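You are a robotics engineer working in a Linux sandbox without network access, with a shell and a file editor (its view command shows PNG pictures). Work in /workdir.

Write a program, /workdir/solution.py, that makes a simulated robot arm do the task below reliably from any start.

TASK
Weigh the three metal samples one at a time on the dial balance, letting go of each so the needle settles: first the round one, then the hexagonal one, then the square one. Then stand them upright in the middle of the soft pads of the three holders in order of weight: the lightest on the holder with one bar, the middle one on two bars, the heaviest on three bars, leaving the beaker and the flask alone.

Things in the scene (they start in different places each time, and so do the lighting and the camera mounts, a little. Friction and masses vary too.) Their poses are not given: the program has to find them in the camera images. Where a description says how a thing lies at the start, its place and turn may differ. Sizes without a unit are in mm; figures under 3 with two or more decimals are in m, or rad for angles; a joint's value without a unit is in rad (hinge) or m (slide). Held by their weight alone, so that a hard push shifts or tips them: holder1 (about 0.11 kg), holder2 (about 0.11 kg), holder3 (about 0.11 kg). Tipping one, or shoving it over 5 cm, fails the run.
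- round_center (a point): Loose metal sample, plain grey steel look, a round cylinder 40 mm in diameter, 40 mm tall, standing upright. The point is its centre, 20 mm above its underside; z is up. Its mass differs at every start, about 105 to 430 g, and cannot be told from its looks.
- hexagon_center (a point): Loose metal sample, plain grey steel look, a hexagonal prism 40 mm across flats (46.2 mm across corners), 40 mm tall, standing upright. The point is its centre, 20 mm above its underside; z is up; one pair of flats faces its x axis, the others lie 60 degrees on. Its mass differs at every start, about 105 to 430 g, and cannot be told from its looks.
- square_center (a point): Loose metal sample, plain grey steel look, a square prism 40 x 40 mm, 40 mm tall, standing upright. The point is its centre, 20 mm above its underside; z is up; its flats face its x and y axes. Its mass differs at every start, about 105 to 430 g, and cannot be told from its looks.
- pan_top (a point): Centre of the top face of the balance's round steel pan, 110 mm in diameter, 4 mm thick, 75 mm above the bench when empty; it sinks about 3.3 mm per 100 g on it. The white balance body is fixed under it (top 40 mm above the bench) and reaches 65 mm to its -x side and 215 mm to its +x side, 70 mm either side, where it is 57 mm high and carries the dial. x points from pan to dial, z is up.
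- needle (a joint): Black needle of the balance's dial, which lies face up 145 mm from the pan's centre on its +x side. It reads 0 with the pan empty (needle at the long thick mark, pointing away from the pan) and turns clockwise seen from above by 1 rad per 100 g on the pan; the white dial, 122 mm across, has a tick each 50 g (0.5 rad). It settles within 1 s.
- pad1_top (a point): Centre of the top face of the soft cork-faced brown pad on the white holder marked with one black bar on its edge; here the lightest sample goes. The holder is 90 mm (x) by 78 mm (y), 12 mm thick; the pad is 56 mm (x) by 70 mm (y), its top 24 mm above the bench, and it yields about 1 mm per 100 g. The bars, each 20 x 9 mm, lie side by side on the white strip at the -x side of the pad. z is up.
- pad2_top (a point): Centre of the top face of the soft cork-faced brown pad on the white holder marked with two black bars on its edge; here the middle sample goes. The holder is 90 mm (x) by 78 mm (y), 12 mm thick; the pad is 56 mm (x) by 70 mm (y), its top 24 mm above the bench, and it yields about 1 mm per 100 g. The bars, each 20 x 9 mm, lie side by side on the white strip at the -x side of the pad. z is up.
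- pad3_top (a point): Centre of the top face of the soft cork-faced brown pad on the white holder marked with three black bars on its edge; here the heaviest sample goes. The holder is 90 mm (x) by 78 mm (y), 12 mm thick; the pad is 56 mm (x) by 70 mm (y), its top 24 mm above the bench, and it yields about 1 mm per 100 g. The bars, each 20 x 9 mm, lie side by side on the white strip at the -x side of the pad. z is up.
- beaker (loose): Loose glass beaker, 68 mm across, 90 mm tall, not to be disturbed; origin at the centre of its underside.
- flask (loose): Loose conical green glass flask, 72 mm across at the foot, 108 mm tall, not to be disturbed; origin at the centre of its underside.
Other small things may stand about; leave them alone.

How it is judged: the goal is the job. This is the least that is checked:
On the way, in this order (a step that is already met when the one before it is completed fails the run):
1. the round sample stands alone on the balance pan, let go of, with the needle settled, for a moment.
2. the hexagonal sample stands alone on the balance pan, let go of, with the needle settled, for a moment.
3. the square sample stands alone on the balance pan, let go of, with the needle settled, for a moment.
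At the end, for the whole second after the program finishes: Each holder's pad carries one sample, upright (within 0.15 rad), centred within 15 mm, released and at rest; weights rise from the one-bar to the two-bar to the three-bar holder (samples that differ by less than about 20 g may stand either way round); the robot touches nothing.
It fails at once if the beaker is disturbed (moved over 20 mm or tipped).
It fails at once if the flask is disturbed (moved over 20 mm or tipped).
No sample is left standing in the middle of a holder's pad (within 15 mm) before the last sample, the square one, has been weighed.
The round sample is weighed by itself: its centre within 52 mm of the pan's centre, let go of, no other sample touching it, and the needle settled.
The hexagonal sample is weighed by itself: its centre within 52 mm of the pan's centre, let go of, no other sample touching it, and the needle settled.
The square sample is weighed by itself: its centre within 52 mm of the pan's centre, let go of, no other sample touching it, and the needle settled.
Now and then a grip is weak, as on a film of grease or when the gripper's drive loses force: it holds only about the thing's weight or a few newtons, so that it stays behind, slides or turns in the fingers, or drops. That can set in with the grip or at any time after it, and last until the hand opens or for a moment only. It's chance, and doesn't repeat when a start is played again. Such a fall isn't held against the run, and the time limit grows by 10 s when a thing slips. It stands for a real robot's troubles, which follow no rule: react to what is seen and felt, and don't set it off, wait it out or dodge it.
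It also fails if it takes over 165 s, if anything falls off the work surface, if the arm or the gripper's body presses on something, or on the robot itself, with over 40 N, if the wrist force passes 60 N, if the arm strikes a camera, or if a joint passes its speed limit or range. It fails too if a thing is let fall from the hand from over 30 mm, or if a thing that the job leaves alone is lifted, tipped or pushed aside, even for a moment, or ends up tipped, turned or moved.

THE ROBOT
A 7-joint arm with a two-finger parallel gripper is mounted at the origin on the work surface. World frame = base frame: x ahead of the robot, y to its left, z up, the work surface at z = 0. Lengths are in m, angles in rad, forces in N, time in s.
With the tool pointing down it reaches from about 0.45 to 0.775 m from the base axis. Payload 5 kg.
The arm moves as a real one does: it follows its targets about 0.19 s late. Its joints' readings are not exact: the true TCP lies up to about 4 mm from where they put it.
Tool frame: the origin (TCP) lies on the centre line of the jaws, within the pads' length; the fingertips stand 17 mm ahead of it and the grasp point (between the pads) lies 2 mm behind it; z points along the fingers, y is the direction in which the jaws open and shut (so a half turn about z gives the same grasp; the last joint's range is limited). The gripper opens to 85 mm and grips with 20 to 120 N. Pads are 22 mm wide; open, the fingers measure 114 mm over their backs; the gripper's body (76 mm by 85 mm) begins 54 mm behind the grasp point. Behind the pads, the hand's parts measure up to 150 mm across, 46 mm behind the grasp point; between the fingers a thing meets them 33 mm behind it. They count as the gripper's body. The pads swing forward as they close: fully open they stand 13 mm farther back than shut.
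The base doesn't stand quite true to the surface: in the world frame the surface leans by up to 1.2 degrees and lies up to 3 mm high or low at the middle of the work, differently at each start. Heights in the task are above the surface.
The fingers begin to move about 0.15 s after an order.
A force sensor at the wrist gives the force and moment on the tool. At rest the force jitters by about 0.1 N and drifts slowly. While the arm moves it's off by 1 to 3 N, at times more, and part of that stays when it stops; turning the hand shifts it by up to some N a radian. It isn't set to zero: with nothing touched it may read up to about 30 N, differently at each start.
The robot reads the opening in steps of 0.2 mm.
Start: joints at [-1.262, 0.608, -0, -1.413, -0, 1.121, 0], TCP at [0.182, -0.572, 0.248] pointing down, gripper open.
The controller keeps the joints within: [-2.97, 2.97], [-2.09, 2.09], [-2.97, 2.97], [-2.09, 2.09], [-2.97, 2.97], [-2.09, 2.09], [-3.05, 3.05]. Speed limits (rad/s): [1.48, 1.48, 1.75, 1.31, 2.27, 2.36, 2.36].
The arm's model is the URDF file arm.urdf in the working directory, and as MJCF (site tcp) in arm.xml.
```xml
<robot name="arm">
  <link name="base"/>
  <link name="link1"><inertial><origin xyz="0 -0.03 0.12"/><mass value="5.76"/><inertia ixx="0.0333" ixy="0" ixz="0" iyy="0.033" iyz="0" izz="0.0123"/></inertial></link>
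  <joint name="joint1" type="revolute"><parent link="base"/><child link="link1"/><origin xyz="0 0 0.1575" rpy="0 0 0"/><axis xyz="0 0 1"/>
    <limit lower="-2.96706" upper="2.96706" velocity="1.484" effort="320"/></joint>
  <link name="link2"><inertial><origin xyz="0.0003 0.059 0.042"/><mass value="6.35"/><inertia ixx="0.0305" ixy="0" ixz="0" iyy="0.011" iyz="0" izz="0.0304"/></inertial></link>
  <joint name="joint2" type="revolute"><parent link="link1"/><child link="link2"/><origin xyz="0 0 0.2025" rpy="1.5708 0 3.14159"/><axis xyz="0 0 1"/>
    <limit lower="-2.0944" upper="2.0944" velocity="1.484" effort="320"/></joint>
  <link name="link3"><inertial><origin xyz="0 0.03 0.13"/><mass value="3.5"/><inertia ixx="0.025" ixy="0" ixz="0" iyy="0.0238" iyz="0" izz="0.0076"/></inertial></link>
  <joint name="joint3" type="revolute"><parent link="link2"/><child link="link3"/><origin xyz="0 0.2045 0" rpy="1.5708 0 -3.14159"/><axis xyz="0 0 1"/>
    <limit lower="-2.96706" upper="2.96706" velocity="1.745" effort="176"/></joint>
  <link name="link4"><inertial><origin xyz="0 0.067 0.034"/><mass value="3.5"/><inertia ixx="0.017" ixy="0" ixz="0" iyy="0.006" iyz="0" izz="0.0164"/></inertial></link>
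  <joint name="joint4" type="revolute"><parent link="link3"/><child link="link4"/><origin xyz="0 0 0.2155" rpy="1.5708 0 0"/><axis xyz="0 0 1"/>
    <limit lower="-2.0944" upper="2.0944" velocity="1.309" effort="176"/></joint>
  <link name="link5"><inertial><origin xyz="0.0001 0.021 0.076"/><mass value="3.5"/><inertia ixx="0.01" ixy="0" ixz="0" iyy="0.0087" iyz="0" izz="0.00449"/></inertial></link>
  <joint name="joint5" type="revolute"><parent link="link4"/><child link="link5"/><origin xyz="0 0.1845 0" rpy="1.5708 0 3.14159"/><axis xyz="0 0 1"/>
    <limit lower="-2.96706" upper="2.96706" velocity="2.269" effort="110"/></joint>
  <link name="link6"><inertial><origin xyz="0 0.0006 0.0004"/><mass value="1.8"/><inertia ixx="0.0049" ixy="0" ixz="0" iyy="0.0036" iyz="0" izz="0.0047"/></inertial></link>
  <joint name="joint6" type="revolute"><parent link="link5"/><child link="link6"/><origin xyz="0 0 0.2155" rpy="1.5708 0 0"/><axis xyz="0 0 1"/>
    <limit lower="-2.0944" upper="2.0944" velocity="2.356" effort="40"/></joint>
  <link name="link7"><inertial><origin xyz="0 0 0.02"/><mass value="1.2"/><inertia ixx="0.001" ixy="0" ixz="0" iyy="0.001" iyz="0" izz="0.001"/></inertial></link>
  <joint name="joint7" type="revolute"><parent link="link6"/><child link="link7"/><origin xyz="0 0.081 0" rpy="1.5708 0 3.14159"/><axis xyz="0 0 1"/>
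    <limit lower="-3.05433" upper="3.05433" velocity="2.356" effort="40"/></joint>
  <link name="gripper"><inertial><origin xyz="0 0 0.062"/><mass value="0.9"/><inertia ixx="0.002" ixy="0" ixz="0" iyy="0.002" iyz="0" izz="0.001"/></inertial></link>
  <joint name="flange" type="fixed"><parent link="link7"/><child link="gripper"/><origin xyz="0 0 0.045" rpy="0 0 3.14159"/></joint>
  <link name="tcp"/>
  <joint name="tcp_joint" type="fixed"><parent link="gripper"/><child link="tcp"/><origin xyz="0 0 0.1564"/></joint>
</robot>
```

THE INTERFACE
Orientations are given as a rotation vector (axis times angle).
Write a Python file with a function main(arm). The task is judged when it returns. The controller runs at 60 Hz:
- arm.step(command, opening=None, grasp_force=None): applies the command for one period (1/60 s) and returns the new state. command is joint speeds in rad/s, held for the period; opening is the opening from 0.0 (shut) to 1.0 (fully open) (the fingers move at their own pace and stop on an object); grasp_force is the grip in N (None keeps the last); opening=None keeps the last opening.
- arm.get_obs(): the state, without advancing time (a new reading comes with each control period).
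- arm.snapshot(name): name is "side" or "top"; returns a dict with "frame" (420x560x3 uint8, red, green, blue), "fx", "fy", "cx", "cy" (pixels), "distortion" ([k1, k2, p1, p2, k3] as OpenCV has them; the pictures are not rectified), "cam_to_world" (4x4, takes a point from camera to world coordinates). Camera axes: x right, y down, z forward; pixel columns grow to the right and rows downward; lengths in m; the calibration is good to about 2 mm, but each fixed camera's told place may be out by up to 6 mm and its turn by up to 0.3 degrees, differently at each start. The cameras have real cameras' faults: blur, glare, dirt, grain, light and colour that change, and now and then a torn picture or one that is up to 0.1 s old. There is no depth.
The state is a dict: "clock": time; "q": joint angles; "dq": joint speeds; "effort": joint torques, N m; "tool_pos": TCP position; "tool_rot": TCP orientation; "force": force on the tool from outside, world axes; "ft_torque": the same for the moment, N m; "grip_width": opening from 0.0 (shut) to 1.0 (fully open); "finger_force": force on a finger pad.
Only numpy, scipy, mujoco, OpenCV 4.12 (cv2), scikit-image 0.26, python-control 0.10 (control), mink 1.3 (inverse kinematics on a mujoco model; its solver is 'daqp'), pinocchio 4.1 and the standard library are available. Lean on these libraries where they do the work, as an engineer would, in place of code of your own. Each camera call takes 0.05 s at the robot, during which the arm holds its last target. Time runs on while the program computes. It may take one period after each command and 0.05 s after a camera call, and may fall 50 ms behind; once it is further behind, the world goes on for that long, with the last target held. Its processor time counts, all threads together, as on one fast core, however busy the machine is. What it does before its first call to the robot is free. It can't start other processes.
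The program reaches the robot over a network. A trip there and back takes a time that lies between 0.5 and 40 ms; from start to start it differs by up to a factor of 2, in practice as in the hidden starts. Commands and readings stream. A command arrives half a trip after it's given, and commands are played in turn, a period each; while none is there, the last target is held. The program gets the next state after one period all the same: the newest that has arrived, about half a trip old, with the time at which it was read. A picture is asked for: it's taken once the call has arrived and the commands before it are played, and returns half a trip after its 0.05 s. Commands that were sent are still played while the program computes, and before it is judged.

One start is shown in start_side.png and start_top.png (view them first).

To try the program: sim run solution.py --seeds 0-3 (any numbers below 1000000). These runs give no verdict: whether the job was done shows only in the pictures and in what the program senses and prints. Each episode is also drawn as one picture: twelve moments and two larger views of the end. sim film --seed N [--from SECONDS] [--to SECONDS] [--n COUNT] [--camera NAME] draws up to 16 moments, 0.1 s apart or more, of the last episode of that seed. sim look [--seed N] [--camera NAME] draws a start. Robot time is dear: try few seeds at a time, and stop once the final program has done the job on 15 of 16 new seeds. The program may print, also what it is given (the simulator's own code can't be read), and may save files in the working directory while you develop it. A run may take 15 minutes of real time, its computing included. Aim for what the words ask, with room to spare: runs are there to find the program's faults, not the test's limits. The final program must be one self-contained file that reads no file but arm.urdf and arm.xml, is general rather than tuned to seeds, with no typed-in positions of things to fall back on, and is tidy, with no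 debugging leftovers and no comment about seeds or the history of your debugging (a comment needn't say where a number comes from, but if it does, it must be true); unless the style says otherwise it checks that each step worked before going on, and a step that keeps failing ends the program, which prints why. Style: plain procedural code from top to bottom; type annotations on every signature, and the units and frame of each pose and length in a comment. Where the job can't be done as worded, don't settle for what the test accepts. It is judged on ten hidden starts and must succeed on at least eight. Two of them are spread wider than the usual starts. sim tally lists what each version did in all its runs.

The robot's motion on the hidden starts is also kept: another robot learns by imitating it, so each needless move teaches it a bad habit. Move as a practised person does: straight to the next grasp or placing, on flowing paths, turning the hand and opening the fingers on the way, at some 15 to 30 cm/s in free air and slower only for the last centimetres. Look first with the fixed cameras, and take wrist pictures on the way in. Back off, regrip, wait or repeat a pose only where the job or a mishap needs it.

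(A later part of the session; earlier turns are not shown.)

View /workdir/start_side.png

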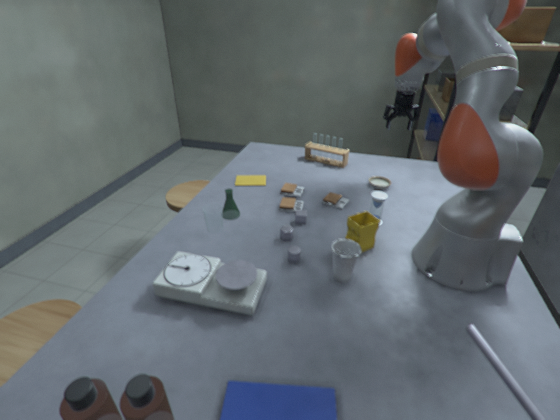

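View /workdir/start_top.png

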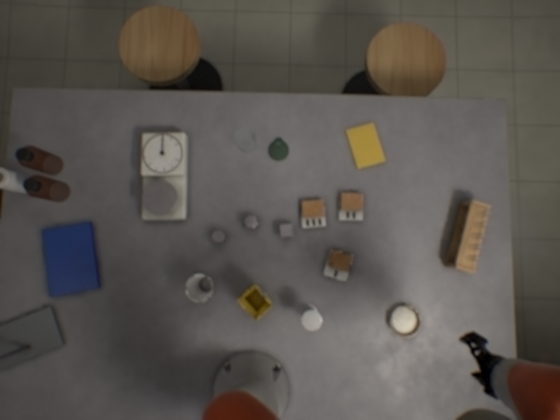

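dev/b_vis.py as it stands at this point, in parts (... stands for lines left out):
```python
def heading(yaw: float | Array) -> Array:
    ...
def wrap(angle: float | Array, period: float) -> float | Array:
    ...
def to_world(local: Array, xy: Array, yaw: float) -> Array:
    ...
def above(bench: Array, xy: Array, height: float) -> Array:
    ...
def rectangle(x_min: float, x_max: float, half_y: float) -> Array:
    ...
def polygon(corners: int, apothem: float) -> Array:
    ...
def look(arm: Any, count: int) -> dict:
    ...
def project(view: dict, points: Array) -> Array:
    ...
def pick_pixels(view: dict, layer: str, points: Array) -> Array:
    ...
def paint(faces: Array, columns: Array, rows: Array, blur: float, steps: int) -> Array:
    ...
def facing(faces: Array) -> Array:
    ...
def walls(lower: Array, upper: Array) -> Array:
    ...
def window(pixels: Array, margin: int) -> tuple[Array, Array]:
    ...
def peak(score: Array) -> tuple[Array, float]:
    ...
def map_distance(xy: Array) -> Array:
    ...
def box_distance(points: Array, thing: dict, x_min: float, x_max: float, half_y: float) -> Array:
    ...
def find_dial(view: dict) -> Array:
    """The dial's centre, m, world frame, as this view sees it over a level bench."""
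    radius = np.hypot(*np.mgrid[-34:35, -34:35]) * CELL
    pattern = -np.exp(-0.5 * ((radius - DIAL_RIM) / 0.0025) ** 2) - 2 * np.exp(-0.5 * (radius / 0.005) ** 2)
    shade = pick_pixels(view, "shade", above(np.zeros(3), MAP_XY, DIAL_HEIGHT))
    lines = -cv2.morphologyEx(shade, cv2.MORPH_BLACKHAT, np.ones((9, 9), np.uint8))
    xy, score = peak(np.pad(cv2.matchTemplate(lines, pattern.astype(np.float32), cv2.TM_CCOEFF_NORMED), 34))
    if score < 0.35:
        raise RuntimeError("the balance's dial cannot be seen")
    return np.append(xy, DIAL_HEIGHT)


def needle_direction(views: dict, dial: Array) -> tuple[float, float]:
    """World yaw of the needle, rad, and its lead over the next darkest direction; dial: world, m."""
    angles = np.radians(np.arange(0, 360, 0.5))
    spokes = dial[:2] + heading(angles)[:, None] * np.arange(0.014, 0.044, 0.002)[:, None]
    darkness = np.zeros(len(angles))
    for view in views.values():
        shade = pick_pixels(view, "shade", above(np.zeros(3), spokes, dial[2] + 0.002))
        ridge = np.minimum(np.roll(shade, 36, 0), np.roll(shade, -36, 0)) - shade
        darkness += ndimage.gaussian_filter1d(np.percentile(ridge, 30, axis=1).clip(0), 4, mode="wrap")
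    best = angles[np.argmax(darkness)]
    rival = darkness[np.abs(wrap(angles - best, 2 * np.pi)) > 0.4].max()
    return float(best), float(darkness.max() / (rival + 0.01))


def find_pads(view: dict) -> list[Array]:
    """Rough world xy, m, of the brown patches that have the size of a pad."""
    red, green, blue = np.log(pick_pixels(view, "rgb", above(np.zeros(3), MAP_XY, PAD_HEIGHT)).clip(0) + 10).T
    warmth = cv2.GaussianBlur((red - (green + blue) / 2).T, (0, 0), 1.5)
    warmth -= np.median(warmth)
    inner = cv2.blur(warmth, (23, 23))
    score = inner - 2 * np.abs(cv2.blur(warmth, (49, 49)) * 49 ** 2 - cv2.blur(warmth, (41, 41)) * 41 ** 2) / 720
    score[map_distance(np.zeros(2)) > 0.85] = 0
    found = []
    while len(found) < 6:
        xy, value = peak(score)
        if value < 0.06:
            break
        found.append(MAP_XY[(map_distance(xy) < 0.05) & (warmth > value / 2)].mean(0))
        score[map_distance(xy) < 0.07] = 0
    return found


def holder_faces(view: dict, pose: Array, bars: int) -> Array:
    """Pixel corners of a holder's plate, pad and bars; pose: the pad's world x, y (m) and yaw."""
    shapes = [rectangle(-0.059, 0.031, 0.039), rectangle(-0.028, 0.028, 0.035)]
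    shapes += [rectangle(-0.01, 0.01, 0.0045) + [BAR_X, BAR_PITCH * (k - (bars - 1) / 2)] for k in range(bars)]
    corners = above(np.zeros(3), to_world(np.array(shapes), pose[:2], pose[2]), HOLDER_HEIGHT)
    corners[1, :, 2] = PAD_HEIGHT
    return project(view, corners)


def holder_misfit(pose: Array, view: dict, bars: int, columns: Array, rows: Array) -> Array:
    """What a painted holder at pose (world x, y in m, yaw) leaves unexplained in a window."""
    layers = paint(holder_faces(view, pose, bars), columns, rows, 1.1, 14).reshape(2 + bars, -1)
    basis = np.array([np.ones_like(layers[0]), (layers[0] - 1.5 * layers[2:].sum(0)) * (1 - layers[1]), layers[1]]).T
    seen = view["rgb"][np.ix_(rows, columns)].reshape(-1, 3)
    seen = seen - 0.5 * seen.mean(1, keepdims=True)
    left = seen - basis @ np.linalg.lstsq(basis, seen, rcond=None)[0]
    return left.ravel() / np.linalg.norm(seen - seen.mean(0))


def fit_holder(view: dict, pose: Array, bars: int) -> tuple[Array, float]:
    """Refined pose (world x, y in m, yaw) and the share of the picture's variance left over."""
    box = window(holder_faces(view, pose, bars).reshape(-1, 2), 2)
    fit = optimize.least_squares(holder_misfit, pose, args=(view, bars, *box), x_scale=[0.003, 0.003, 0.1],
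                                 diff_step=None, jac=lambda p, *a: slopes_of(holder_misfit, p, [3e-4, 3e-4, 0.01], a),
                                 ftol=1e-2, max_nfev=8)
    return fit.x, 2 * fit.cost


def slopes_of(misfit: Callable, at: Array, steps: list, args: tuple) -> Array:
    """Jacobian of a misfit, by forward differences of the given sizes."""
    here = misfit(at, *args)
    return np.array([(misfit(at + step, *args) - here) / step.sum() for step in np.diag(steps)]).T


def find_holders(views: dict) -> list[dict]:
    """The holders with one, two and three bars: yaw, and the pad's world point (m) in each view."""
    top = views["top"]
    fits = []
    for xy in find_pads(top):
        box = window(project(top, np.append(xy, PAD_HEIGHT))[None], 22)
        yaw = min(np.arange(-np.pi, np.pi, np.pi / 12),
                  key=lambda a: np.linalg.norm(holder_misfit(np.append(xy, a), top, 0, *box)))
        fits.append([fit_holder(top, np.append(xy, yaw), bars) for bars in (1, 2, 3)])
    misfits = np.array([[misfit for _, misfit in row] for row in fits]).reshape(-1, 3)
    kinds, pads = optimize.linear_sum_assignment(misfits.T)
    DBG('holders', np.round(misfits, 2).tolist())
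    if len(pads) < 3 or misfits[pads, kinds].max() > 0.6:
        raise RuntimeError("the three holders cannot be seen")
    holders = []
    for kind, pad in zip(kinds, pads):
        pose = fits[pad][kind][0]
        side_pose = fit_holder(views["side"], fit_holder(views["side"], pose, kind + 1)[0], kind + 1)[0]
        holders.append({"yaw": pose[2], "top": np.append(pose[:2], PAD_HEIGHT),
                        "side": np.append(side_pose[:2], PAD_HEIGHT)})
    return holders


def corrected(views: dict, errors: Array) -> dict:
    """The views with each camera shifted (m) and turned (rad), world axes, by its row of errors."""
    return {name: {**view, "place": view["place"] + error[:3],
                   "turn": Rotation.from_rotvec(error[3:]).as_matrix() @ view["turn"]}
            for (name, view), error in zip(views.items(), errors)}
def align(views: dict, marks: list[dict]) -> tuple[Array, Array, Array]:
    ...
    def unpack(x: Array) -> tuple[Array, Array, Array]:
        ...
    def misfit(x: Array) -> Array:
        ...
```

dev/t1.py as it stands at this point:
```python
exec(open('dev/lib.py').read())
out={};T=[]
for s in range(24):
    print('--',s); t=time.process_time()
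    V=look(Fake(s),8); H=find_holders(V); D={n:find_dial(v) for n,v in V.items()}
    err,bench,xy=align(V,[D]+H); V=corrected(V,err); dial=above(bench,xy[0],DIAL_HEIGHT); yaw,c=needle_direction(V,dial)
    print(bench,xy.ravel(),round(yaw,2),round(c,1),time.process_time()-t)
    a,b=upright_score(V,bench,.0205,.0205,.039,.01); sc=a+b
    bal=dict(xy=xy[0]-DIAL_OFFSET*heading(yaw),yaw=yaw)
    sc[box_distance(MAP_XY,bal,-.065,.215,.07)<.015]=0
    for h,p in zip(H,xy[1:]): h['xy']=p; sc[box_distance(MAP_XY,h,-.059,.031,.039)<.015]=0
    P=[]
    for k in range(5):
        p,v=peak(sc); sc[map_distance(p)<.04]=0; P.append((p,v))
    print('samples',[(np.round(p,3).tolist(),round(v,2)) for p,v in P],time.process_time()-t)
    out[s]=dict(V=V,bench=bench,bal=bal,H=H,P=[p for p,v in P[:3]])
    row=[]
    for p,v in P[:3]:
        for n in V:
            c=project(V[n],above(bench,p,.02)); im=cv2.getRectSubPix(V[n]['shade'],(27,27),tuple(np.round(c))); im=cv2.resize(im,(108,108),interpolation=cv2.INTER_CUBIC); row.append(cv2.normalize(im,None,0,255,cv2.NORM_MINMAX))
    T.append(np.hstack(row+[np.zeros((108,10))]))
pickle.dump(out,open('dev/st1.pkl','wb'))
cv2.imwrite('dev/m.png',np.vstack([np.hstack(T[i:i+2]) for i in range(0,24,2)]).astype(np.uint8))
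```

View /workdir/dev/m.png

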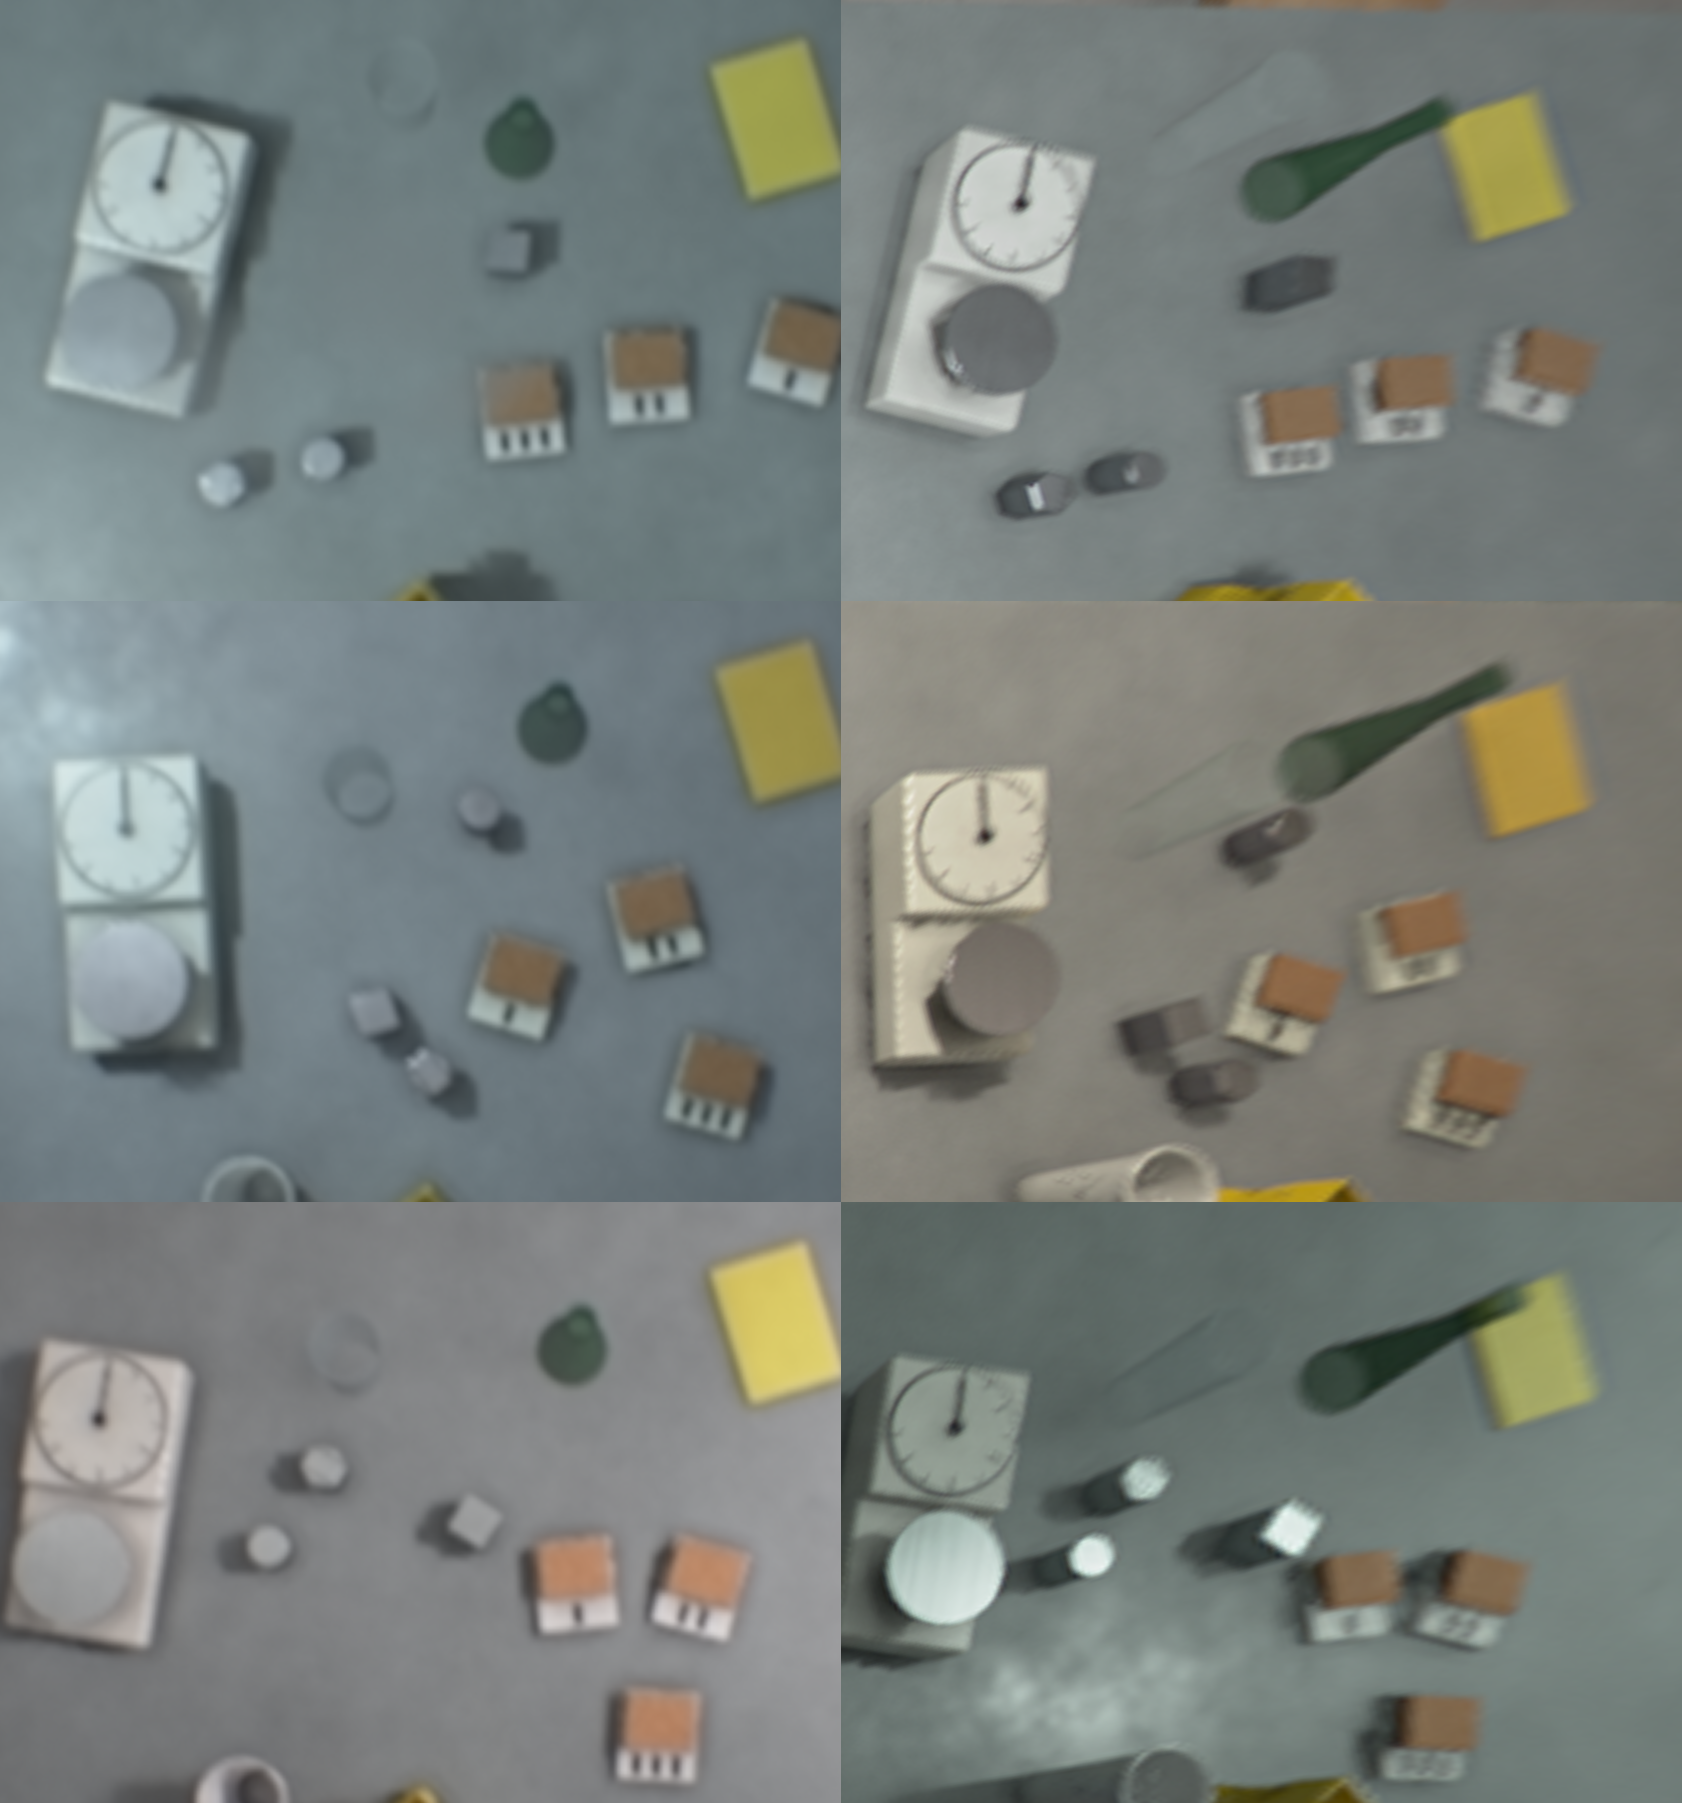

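```bash
cd /workdir; cat > dev/ed.py <<'E'
import re
def setfn(path,name,new):
    t=open(path).read()
    m=re.search(r'^def '+name+r'\(.*?(?=\n\n\n|\n*\Z)',t,re.S|re.M); assert m,name
    if new.strip(): t=t[:m.start()]+new.strip('\n')+t[m.end():]
    else: t=t[:m.start()]+t[m.end()+3:]
    open(path,'w').write(t)
def rep(path,a,b):
    t=open(path).read(); assert t.count(a)==1,(t.count(a),a); open(path,'w').write(t.replace(a,b))
E
python - <<'E'
exec(open('dev/ed.py').read())
f='dev/b_vis.py'
setfn(f,'find_dial','''
def find_dial(views: dict) -> dict:
    """The dial's centre, m, world frame, as each view sees it over a level bench."""
    radius = np.hypot(*np.mgrid[-34:35, -34:35]).astype(np.float32) * CELL
    pattern = np.exp(-0.5 * ((radius - DIAL_RIM) / 0.0025) ** 2) + 3 * np.exp(-0.5 * (radius / 0.005) ** 2)
    scores = {}
    for name, view in views.items():
        shade = pick_pixels(view, "shade", above(LEVEL, MAP_XY, DIAL_HEIGHT))
        lines = cv2.morphologyEx(shade, cv2.MORPH_BLACKHAT, np.ones((9, 9), np.uint8))
        scores[name] = np.pad(cv2.matchTemplate(lines, pattern, cv2.TM_CCOEFF_NORMED), 34)
    rough, agreed = peak(sum(ndimage.maximum_filter(score, 17) for score in scores.values()))
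    DBG('dial', agreed)
    if agreed < 0.6:
        raise RuntimeError("the balance's dial cannot be seen")
    return {name: np.append(peak(score * (map_distance(rough) < 0.035))[0], DIAL_HEIGHT)
            for name, score in scores.items()}
''')
setfn(f,'find_pads','''
def find_pads(view: dict) -> list[Array]:
    """Rough world xy, m, of the brownish patches that have the size of a pad."""
    colour = np.log(pick_pixels(view, "rgb", above(LEVEL, MAP_XY, PAD_HEIGHT)).clip(0) + 10)
    warmth = cv2.GaussianBlur(colour @ [1, -0.7, -0.3], (0, 0), 1.5)
    around = (cv2.blur(warmth, (47, 47)) * 47 ** 2 - cv2.blur(warmth, (41, 41)) * 41 ** 2) / (47 ** 2 - 41 ** 2)
    score = cv2.blur(warmth, (23, 23)) - around
    found = []
    while len(found) < 7:
        xy, value = peak(score)
        if value < 0.04:
            break
        near = map_distance(xy) < 0.05
        found.append(MAP_XY[near & (warmth > np.percentile(warmth[near], [10, 90]).mean())].mean(0))
        score[map_distance(xy) < 0.07] = 0
    return found
''')
setfn(f,'holder_misfit','''
def holder_misfit(pose: Array, view: dict, bars: int, columns: Array, rows: Array) -> Array:
    """What a painted holder at pose (world x, y in m, yaw) leaves unexplained in a window."""
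    plate, pad, *marks = paint(holder_faces(view, pose, bars), columns, rows, 1.1, 14)
    bare = (1 - plate) * (1 - pad)
    halo = cv2.GaussianBlur(1 - bare, (0, 0), 1.5)
    shadows = [bare * layer for layer in (halo, *np.gradient(halo))]
    basis = np.reshape([bare, (plate - 0.8 * sum(marks)) * (1 - pad), pad, *shadows], (6, -1)).T
    seen = view["rgb"][np.ix_(rows, columns)].reshape(-1, 3)
    seen = seen - 0.5 * seen.mean(1, keepdims=True)
    return (seen - basis @ np.linalg.lstsq(basis, seen, rcond=None)[0]).ravel()
''')
setfn(f,'fit_holder','''
def fit_holder(view: dict, pose: Array, bars: int) -> Array:
    """The holder's pose (the pad's world x, y in m, and yaw), refined in one view."""
    box = window(holder_faces(view, pose, bars).reshape(-1, 2), 4)
    return refine(holder_misfit, pose, [0.003, 0.003, 0.1], (view, bars, *box))[0]
''')
setfn(f,'slopes_of','''
def bar_match(view: dict, pose: Array, bars: int) -> float:
    """Correlation of a holder's strip with a number of bars; pose: world x, y (m) and yaw."""
    local = np.stack(np.meshgrid(np.arange(-8, 9), np.arange(-36, 37), indexing="ij"), -1) / 1000 + [BAR_X, 0]
    strip = pick_pixels(view, "shade", above(LEVEL, to_world(local, pose[:2], pose[2]), HOLDER_HEIGHT))
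    middles = BAR_PITCH * (np.arange(bars) - (bars - 1) / 2)
    pattern = -np.exp(-0.5 * ((local[2:-2, 4:-4, 1:] - middles) / 0.0045) ** 2).sum(-1)
    return float(cv2.matchTemplate(strip - strip.mean(), pattern.astype(np.float32), cv2.TM_CCOEFF_NORMED).max())
''')
rep(f,'def peak(','''def refine(misfit: Callable, start: Array, scales: list, args: tuple) -> tuple[Array, float]:
    """Least-squares fit from start, with a typical step per unknown; also the sum of squares left."""
    def scaled(steps: Array) -> Array:
        """The misfit, with the unknowns counted in typical steps and 1 at the start."""
        return misfit(start + (steps - 1) * scales, *args)

    fit = optimize.least_squares(scaled, np.ones(len(start)), diff_step=0.05, ftol=0.01, max_nfev=8)
    return start + (fit.x - 1) * scales, 2 * fit.cost


def peak(''')
setfn(f,'find_holders','''
def find_holders(views: dict) -> list[dict]:
    """The holders with one, two and three bars: yaw, and the pad's world point (m) in each view."""
    top, side = views["top"], views["side"]
    poses = []
    for xy in find_pads(top):
        box = window(project(top, np.append(xy, PAD_HEIGHT))[None], 22)
        yaws = np.arange(-np.pi, np.pi, np.pi / 10)
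        misfits = [np.linalg.norm(holder_misfit(np.append(xy, yaw), top, 0, *box)) for yaw in yaws]
        poses.append(fit_holder(top, np.append(xy, yaws[np.argmin(misfits)]), 0))
    matches = np.array([[bar_match(top, pose, bars) for pose in poses] for bars in (1, 2, 3)])
    kinds, pads = optimize.linear_sum_assignment(matches, maximize=True)
    DBG('holders', np.round(matches.T, 2).tolist())
    if len(pads) < 3 or matches[kinds, pads].min() < 0.4:
        raise RuntimeError("the three holders cannot be seen")
    holders = []
    for bars, pad in zip(kinds + 1, pads):
        pose = fit_holder(top, poses[pad], bars)
        side_pose = fit_holder(side, fit_holder(side, pose, bars), bars)
        holders.append({"yaw": pose[2], "top": np.append(pose[:2], PAD_HEIGHT),
                        "side": np.append(side_pose[:2], PAD_HEIGHT)})
    return holders
''')
t=open(f).read().replace('above(np.zeros(3),','above(LEVEL,'); open(f,'w').write(t)
open('dev/a_head.py','a').write('LEVEL = np.zeros(3)  # the bench plane z = 0, used until its lean is known\n')
rep('dev/t1.py','{n:find_dial(v) for n,v in V.items()}','find_dial(V)')
rep('dev/t1.py','; sc=a+b','; sc=a+b; sc[map_distance([0,0])<.385]=0')
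E
export OPENBLAS_NUM_THREADS=1; python dev/t1.py
```

View /workdir/dev/m.png

```text
-- 0
holders [[-0.05, 0.04, -0.03], [0.98, 0.27, 0.38], [0.27, 0.98, 0.08], [0.35, 0.25, 0.96], [0.01, -0.06, 0.07], [0.09, 0.15, 0.06], [0.13, 0.19, 0.07]]
dial 1.2344000339508057
align 7.5 [ 0.3  0.4  0.  -0.1 -0.2 -0.1 -0.1 -0.1 -0.4  0.1  0.1  0.1  0.2 -0.4  0.1 -0.2]
[ 0.008  0.018 -0.003] [ 0.717  0.243  0.579 -0.382  0.555 -0.227  0.52  -0.101] 6.05 36.0 0.38191341
samples [([0.458, 0.092], 1.34), ([0.433, 0.192], 1.33), ([0.66, -0.091], 0.94), ([0.275, -0.282], 0.72), ([0.444, 0.151], 0.67)] 0.51639214
-- 1
holders [[0.98, 0.24, 0.4], [0.22, 0.96, 0.03], [0.32, 0.02, 0.97], [0.01, -0.02, 0.02], [0.12, 0.09, 0.05], [-0.06, -0.05, -0.0], [-0.07, -0.15, -0.09]]
dial 1.2205251455307007
align 2.8 [ 0.1  0.  -0.   0.2  0.1 -0.3 -0.1  0.1 -0.   0.  -0.2 -0.1  0.3  0.4 -0.  -0.4]
[-0.006  0.007  0.004] [ 0.704  0.364  0.676 -0.133  0.391 -0.182  0.555 -0.229] 0.26 31.4 0.2941308600000001
samples [([0.47, 0.165], 1.36), ([0.639, 0.029], 1.32), ([0.421, -0.05], 1.18), ([0.778, -0.065], 0.78), ([0.731, -0.327], 0.51)] 0.42299828000000006
-- 2
holders [[-0.26, -0.36, -0.1], [0.33, 0.33, 0.96], [0.97, 0.28, 0.39], [0.34, 0.98, 0.1], [0.02, 0.4, 0.33], [-0.23, 0.01, -0.06], [0.16, 0.15, 0.09]]
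dial 1.2455799579620361
align 8.0 [ 0.2  0.3 -0.1 -0.2 -0.1 -0.1 -0.1 -0.1 -0.3  0.1  0.2 -0.   0.1 -0.2  0.1 -0.2]
[ 0.008  0.024 -0.003] [ 0.697  0.252  0.655 -0.198  0.388 -0.212  0.513 -0.225] 6.09 47.4 0.33363512000000006
samples [([0.703, 0.02], 1.2), ([0.523, -0.05], 1.08), ([0.541, 0.103], 1.07), ([0.724, 0.102], 0.66), ([0.251, -0.471], 0.64)] 0.46810434
-- 3
holders [[-0.23, -0.15, -0.07], [0.97, 0.34, 0.4], [0.31, 0.38, 0.95], [0.24, 0.94, 0.01], [0.05, -0.01, 0.06], [-0.19, -0.26, -0.08], [-0.09, 0.15, 0.09]]
dial 1.2435810565948486
align 9.8 [ 0.2  0.2 -0.3  0.2 -0.1  0.1  0.2 -0.6 -0.2  0.2 -0.1 -0.9 -0.1 -0.4  0.7  1. ]
[-0.003  0.006  0.002] [ 0.682  0.278  0.547 -0.101  0.614 -0.232  0.451 -0.299] 0.02 22.0 0.34603857000000016
samples [([0.709, -0.062], 1.06), ([0.45, -0.01], 1.04), ([0.507, 0.044], 0.99), ([0.677, -0.089], 0.75), ([0.72, 0.055], 0.71)] 0.49344001000000004
-- 4
holders [[0.31, 0.06, 0.9], [0.37, 0.89, 0.24], [0.97, 0.37, 0.38], [0.2, 0.33, 0.25], [-0.02, 0.04, -0.01], [-0.34, -0.44, -0.09], [0.14, 0.12, 0.05]]
dial 1.234422206878662
align 6.0 [ 0.1  0.3  0.2 -0.3 -0.2 -0.1 -0.2 -0.  -0.3 -0.   0.3  0.5  0.1 -0.3  0.1 -0.4]
[-0.008  0.003  0.004] [ 0.737  0.264  0.38  -0.262  0.668 -0.212  0.506 -0.188] 6.1 30.4 0.37941416000000006
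samples [([0.602, 0.145], 1.21), ([0.708, -0.063], 1.17), ([0.484, 0.026], 0.96), ([0.254, -0.47], 0.69), ([0.793, -0.075], 0.61)] 0.5308261300000003
-- 5
holders [[0.3, 0.98, 0.08], [0.98, 0.26, 0.39], [0.32, 0.13, 0.96], [0.21, 0.23, 0.13], [-0.35, -0.43, 0.03], [0.17, 0.21, 0.11], [-0.12, 0.1, 0.13]]
dial 1.2093429565429688
align 5.7 [ 0.2  0.2  0.  -0.1 -0.1  0.  -0.2 -0.1 -0.2  0.2  0.1  0.1  0.  -0.2  0.2 -0.3]
[ 0.005  0.024 -0.002] [ 0.73   0.298  0.575 -0.327  0.425 -0.153  0.69  -0.195] 6.2 37.7 0.38490104000000036
samples [([0.439, 0.128], 1.32), ([0.518, 0.141], 1.2), ([0.529, 0.003], 1.1), ([0.539, -0.037], 0.65), ([0.518, 0.099], 0.62)] 0.53208842
-- 6
holders [[0.33, 0.37, 0.44], [0.36, 0.22, 0.94], [0.97, 0.31, 0.39], [0.21, 0.96, -0.03], [0.28, 0.13, 0.22], [0.25, 0.08, 0.03], [0.4, 0.35, 0.14]]
dial 1.3018488883972168
align 2.6 [-0.  -0.2  0.2  0.1 -0.1 -0.  -0.1  0.   0.1  0.1 -0.2  0.4  0.1 -0.1  0.  -0.5]
[-0.001  0.008  0.001] [ 0.713  0.275  0.553 -0.248  0.66  -0.138  0.582 -0.395] 6.23 37.7 0.35957882900000016
samples [([0.568, 0.058], 1.26), ([0.479, 0.104], 0.96), ([0.442, 0.171], 0.84), ([0.827, -0.125], 0.58), ([0.254, -0.492], 0.56)] 0.5085170690000003
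-- 7
holders [[-0.26, -0.29, 0.1], [0.29, 0.94, 0.09], [0.33, 0.16, 0.93], [0.96, 0.28, 0.38], [0.09, 0.11, 0.04], [0.08, 0.01, -0.02], [0.28, 0.2, 0.14]]
dial 1.238327145576477
align 4.0 [ 0.1  0.1 -0.  -0.1 -0.   0.  -0.1 -0.1 -0.1  0.1  0.1 -0.1 -0.  -0.   0.1 -0.2]
[ 0.004  0.02  -0.   ] [ 0.718  0.3    0.403 -0.222  0.532 -0.223  0.578 -0.346] 6.16 33.4 0.36018530999999987
samples [([0.513, 0.04], 1.37), ([0.612, -0.001], 1.28), ([0.506, 0.155], 1.0), ([0.473, 0.029], 0.91), ([0.571, -0.011], 0.86)] 0.5071055699999998
-- 8
holders [[0.16, 0.16, 0.06], [0.63, 0.66, 0.21], [0.35, 0.31, 0.96], [0.33, 0.97, 0.19], [0.39, 0.27, 0.11], [-0.41, -0.39, -0.02], [-0.01, 0.02, 0.02]]
dial 1.3119080066680908
align 5.9 [ 0.1  0.3  0.2 -0.4 -0.2  0.1 -0.   0.  -0.2 -0.   0.4  0.9 -0.1 -0.7 -0.  -0. ]
[ 0.001 -0.004 -0.001] [ 0.696  0.345  0.456 -0.385  0.427 -0.268  0.635 -0.305] 0.18 46.5 0.35120503000000003
samples [([0.447, -0.081], 1.36), ([0.607, 0.029], 1.3), ([0.475, 0.09], 1.06), ([0.399, -0.371], 0.63), ([0.773, -0.097], 0.63)] 0.49350483999999994
-- 9
holders [[0.13, 0.2, 0.07], [0.31, 0.23, 0.97], [0.97, 0.24, 0.42], [0.29, 0.95, 0.1], [-0.06, 0.15, 0.12], [0.06, -0.17, 0.07], [0.06, -0.3, -0.16]]
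dial 1.3031944036483765
align 8.9 [ 0.1  0.4  0.1 -0.2 -0.1 -0.1 -0.1 -0.  -0.4 -0.1  0.2  0.3  0.1 -0.2  0.1 -0.3]
[-0.007  0.     0.002] [ 0.739  0.303  0.423 -0.215  0.593 -0.134  0.6   -0.282] 0.2 22.4 0.3773702099999996
samples [([0.421, 0.145], 1.38), ([0.486, 0.0], 1.2), ([0.634, 0.078], 0.96), ([0.275, -0.273], 0.79), ([0.788, -0.113], 0.68)] 0.5302111699999994
-- 10
holders [[0.23, 0.38, 0.27], [0.35, 0.06, 0.96], [0.24, 0.98, 0.01], [0.98, 0.25, 0.39], [0.04, 0.12, 0.06], [0.12, 0.14, 0.05], [-0.03, -0.07, -0.02]]
dial 1.2893732786178589
align 4.6 [ 0.1  0.2 -0.1 -0.1  0.1 -0.  -0.2 -0.1 -0.2  0.   0.1 -0.1  0.   0.2  0.2 -0.5]
[-0.001  0.009  0.001] [ 0.742  0.249  0.572 -0.174  0.479 -0.342  0.643 -0.296] 6.13 40.0 0.3574582700000004
samples [([0.48, -0.08], 1.24), ([0.524, -0.003], 0.89), ([0.576, 0.153], 0.82), ([0.769, -0.084], 0.6), ([0.555, -0.031], 0.55)] 0.5059472600000001
-- 11
holders [[0.19, 0.96, -0.05], [0.97, 0.29, 0.41], [0.3, 0.36, 0.96], [0.25, 0.54, 0.41], [0.17, 0.01, 0.1], [-0.34, -0.24, 0.05], [0.15, 0.12, 0.07]]
dial 1.1690975427627563
align 6.8 [ 0.  -0.3  0.1 -0.1 -0.3 -0.2  0.   0.4  0.3  0.2  0.1  0.3  0.3 -0.5 -0.6 -0.2]
[ 0.002  0.006 -0.001] [ 0.679  0.263  0.542 -0.263  0.568 -0.116  0.515 -0.384] 6.07 42.5 0.3855851999999995
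samples [([0.67, -0.011], 1.23), ([0.583, 0.008], 0.94), ([0.514, 0.118], 0.82), ([0.757, -0.134], 0.6), ([0.774, 0.065], 0.53)] 0.5408625499999999
-- 12
holders [[0.19, 0.27, 0.12], [0.34, 0.26, 0.98], [0.98, 0.34, 0.39], [0.37, 0.97, 0.21], [0.08, 0.05, 0.13], [0.25, -0.09, 0.02], [-0.09, -0.13, 0.03]]
dial 1.2781105041503906
align 0.8 [-0.   0.1  0.1 -0.2 -0.1 -0.   0.   0.1 -0.  -0.1  0.2  0.2  0.  -0.2 -0.1  0.1]
[-0.002 -0.002  0.001] [ 0.693  0.307  0.551 -0.153  0.546 -0.283  0.4   -0.238] 6.12 29.8 0.33585645000000053
samples [([0.574, 0.148], 1.62), ([0.653, 0.094], 1.52), ([0.598, -0.055], 1.12), ([0.643, 0.135], 1.02), ([0.561, 0.187], 0.83)] 0.4823396899999999
-- 13
holders [[0.97, 0.27, 0.39], [0.31, 0.2, 0.98], [0.28, 0.96, 0.0], [-0.16, -0.27, 0.08], [0.01, -0.14, 0.04], [0.33, 0.16, 0.12], [-0.37, -0.42, 0.09]]
dial 1.2455980777740479
align 2.7 [ 0.2  0.2 -0.  -0.1 -0.1  0.  -0.  -0.1 -0.2  0.   0.1 -0.   0.  -0.2  0.1  0. ]
[ 0.002  0.01  -0.001] [ 0.736  0.303  0.518 -0.31   0.631 -0.175  0.478 -0.185] 6.19 44.0 0.37819463900000017
samples [([0.485, 0.178], 1.43), ([0.592, -0.03], 1.29), ([0.618, 0.138], 1.04), ([0.791, -0.143], 0.61), ([0.734, 0.103], 0.6)] 0.5327872989999998
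-- 14
holders [[0.96, 0.26, 0.4], [0.21, 0.96, -0.0], [0.3, -0.02, 0.95], [0.22, 0.19, 0.1], [0.04, -0.08, -0.04], [0.1, 0.07, 0.09], [0.09, 0.15, 0.06]]
dial 1.070473074913025
align 3.1 [ 0.   0.   0.1 -0.4 -0.1 -0.   0.   0.3 -0.   0.   0.5  0.2  0.1 -0.1 -0.4 -0.1]
[-0.004  0.003  0.003] [ 0.73   0.315  0.421 -0.129  0.528 -0.256  0.697 -0.133] 0.23 25.3 0.2950684199999998
samples [([0.63, 0.025], 1.38), ([0.519, -0.067], 1.34), ([0.569, 0.091], 1.17), ([0.772, 0.088], 0.71), ([0.837, -0.112], 0.61)] 0.43519892999999943
-- 15
holders [[0.17, 0.24, 0.08], [0.32, 0.13, 0.95], [0.28, 0.97, 0.06], [0.98, 0.29, 0.39], [0.17, 0.2, 0.11], [0.14, 0.12, 0.07], [-0.11, -0.09, 0.09]]
dial 1.115883231163025
align 1.6 [ 0.  -0.1 -0.1  0.   0.1  0.2  0.1 -0.   0.   0.   0.  -0.4 -0.2  0.1  0.   0.1]
[-0.001  0.006  0.001] [ 0.718  0.287  0.566 -0.264  0.424 -0.223  0.611 -0.1  ] 6.08 30.3 0.3468173599999993
samples [([0.566, 0.07], 1.51), ([0.44, -0.111], 1.4), ([0.715, 0.028], 1.1), ([0.756, -0.093], 0.66), ([0.801, -0.152], 0.52)] 0.5034779300000007
-- 16
holders [[0.3, 0.98, 0.12], [0.98, 0.28, 0.4], [0.34, 0.31, 0.97], [0.14, 0.06, 0.12], [0.04, 0.1, 0.17], [0.35, -0.02, 0.26], [-0.4, -0.27, -0.13]]
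dial 1.2728526592254639
align 6.5 [ 0.  -0.3 -0.4 -0.3  0.1  0.2  0.2  0.3  0.2  0.2  0.4 -0.9 -0.2  0.1 -0.4  0.3]
[-0.006  0.007  0.004] [ 0.716  0.276  0.634 -0.14   0.456 -0.118  0.478 -0.237] 6.21 38.2 0.34196384
samples [([0.386, 0.194], 1.1), ([0.648, 0.001], 1.08), ([0.576, -0.049], 0.97), ([0.381, 0.235], 0.74), ([0.798, -0.113], 0.73)] 0.49872009000000084
-- 17
holders [[0.13, 0.24, 0.19], [0.35, 0.11, 0.96], [0.31, 0.98, 0.06], [0.97, 0.26, 0.39], [0.12, 0.11, 0.24], [0.47, 0.31, 0.13], [-0.27, -0.38, -0.33]]
dial 1.2959134578704834
align 4.2 [ 0.2  0.1  0.  -0.1 -0.1 -0.  -0.1 -0.1 -0.1  0.2  0.1  0.2  0.1 -0.2  0.2 -0.1]
[ 0.008  0.018 -0.002] [ 0.729  0.263  0.464 -0.293  0.446 -0.139  0.608 -0.217] 6.21 21.7 0.3758776800000003
samples [([0.476, 0.112], 1.32), ([0.558, -0.015], 0.99), ([0.491, -0.01], 0.87), ([0.479, 0.029], 0.66), ([0.764, -0.052], 0.66)] 0.5260552000000001
-- 18
holders [[0.97, 0.3, 0.4], [0.17, 0.91, 0.02], [0.32, 0.05, 0.94], [0.06, 0.02, 0.16], [0.2, 0.18, 0.05], [0.07, 0.23, 0.04], [0.08, -0.09, 0.12]]
dial 1.2575068473815918
align 3.7 [ 0.2  0.1 -0.1 -0.   0.  -0.2 -0.2  0.1 -0.2  0.1  0.  -0.2  0.3  0.1 -0.1 -0.4]
[ 0.005  0.014 -0.004] [ 0.7    0.282  0.54  -0.252  0.687 -0.171  0.597 -0.045] 6.07 36.5 0.3481956000000004
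samples [([0.681, 0.105], 1.31), ([0.413, 0.166], 1.13), ([0.413, -0.136], 0.92), ([0.776, 0.044], 0.68), ([0.253, -0.466], 0.59)] 0.5029230899999995
-- 19
holders [[0.49, 0.57, 0.13], [0.31, 0.97, 0.08], [0.35, 0.17, 0.97], [0.98, 0.27, 0.39], [0.09, 0.19, 0.18], [0.14, 0.15, 0.18], [0.14, 0.17, 0.07]]
dial 1.2071795463562012
align 2.9 [ 0.1 -0.1 -0.1 -0.  -0.1 -0.2  0.1  0.2  0.1  0.2  0.  -0.2  0.2 -0.1 -0.3  0.1]
[ 0.006  0.016 -0.001] [ 0.704  0.296  0.363 -0.265  0.638 -0.175  0.495 -0.268] 6.07 38.5 0.3714110900000005
samples [([0.528, 0.098], 1.44), ([0.652, -0.052], 1.44), ([0.477, -0.08], 1.07), ([0.33, 0.204], 0.68), ([0.839, -0.075], 0.65)] 0.5192799900000011
-- 20
holders [[0.23, 0.36, 0.36], [0.36, 0.2, 0.97], [0.23, 0.95, 0.11], [0.98, 0.25, 0.39], [0.11, 0.11, 0.06], [0.25, 0.22, -0.02], [0.05, -0.01, 0.1]]
dial 1.2538526058197021
align 4.8 [-0.   0.   0.2  0.3 -0.3 -0.3  0.  -0.1 -0.  -0.  -0.4  0.5  0.4 -0.6  0.1  0.2]
[-0.006 -0.003  0.003] [ 0.696  0.293  0.393 -0.186  0.536 -0.221  0.65  -0.319] 0.02 38.1 0.3768301489999999
samples [([0.473, 0.009], 1.28), ([0.533, -0.052], 1.12), ([0.597, 0.054], 1.04), ([0.811, -0.081], 0.62), ([0.251, -0.465], 0.57)] 0.5187115989999995
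-- 21
holders [[-0.31, -0.39, 0.02], [0.96, 0.3, 0.38], [0.33, -0.04, 0.96], [0.21, 0.96, 0.03], [0.07, 0.06, 0.04], [0.63, 0.45, 0.05], [0.12, 0.17, 0.08]]
dial 1.1427719593048096
align 9.8 [ 0.1  0.8 -0.1  0.1  0.  -0.5 -0.  -0.1 -0.7 -0.2 -0.1 -0.4  0.7  0.6  0.1 -0. ]
[ 0.004 -0.006 -0.003] [ 0.726  0.277  0.501 -0.259  0.656 -0.257  0.375 -0.417] 6.12 29.3 0.3576633600000001
samples [([0.612, 0.101], 1.4), ([0.527, -0.052], 1.13), ([0.447, 0.215], 1.01), ([0.75, 0.051], 0.74), ([0.796, -0.075], 0.65)] 0.5087522800000013
-- 22
holders [[0.25, 0.95, 0.01], [0.28, 0.12, 0.93], [0.96, 0.29, 0.38], [0.04, -0.03, 0.0], [0.07, 0.11, 0.04], [0.41, 0.35, 0.03], [0.07, 0.1, 0.05]]
dial 1.2573895454406738
align 3.7 [ 0.1  0.4 -0.  -0.1 -0.1 -0.1 -0.  -0.1 -0.3 -0.1  0.2  0.   0.1 -0.2  0.2  0. ]
[-0.001  0.002 -0.   ] [ 0.699  0.283  0.452 -0.383  0.579 -0.18   0.429 -0.126] 0.08 36.8 0.36018321000000064
samples [([0.575, 0.009], 1.36), ([0.692, -0.027], 1.25), ([0.502, 0.14], 1.16), ([0.539, -0.013], 0.73), ([0.655, -0.045], 0.71)] 0.5079194300000012
-- 23
holders [[0.04, 0.08, 0.05], [0.97, 0.23, 0.38], [0.33, 0.1, 0.97], [0.26, 0.96, 0.04], [0.07, 0.09, 0.03], [0.11, 0.15, 0.1], [-0.02, -0.05, 0.0]]
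dial 1.0322303771972656
align 6.1 [ 0.1  0.4 -0.2  0.1  0.  -0.4  0.1 -0.1 -0.4 -0.1 -0.  -0.7  0.5  0.3  0.1  0.3]
[-0.004 -0.009  0.001] [ 0.722  0.272  0.574 -0.142  0.539 -0.353  0.462 -0.255] 6.11 29.3 0.34583926999999903
samples [([0.682, 0.083], 1.5), ([0.447, 0.085], 1.2), ([0.547, -0.019], 0.95), ([0.802, 0.111], 0.73), ([0.791, -0.106], 0.62)] 0.5020866700000006
```

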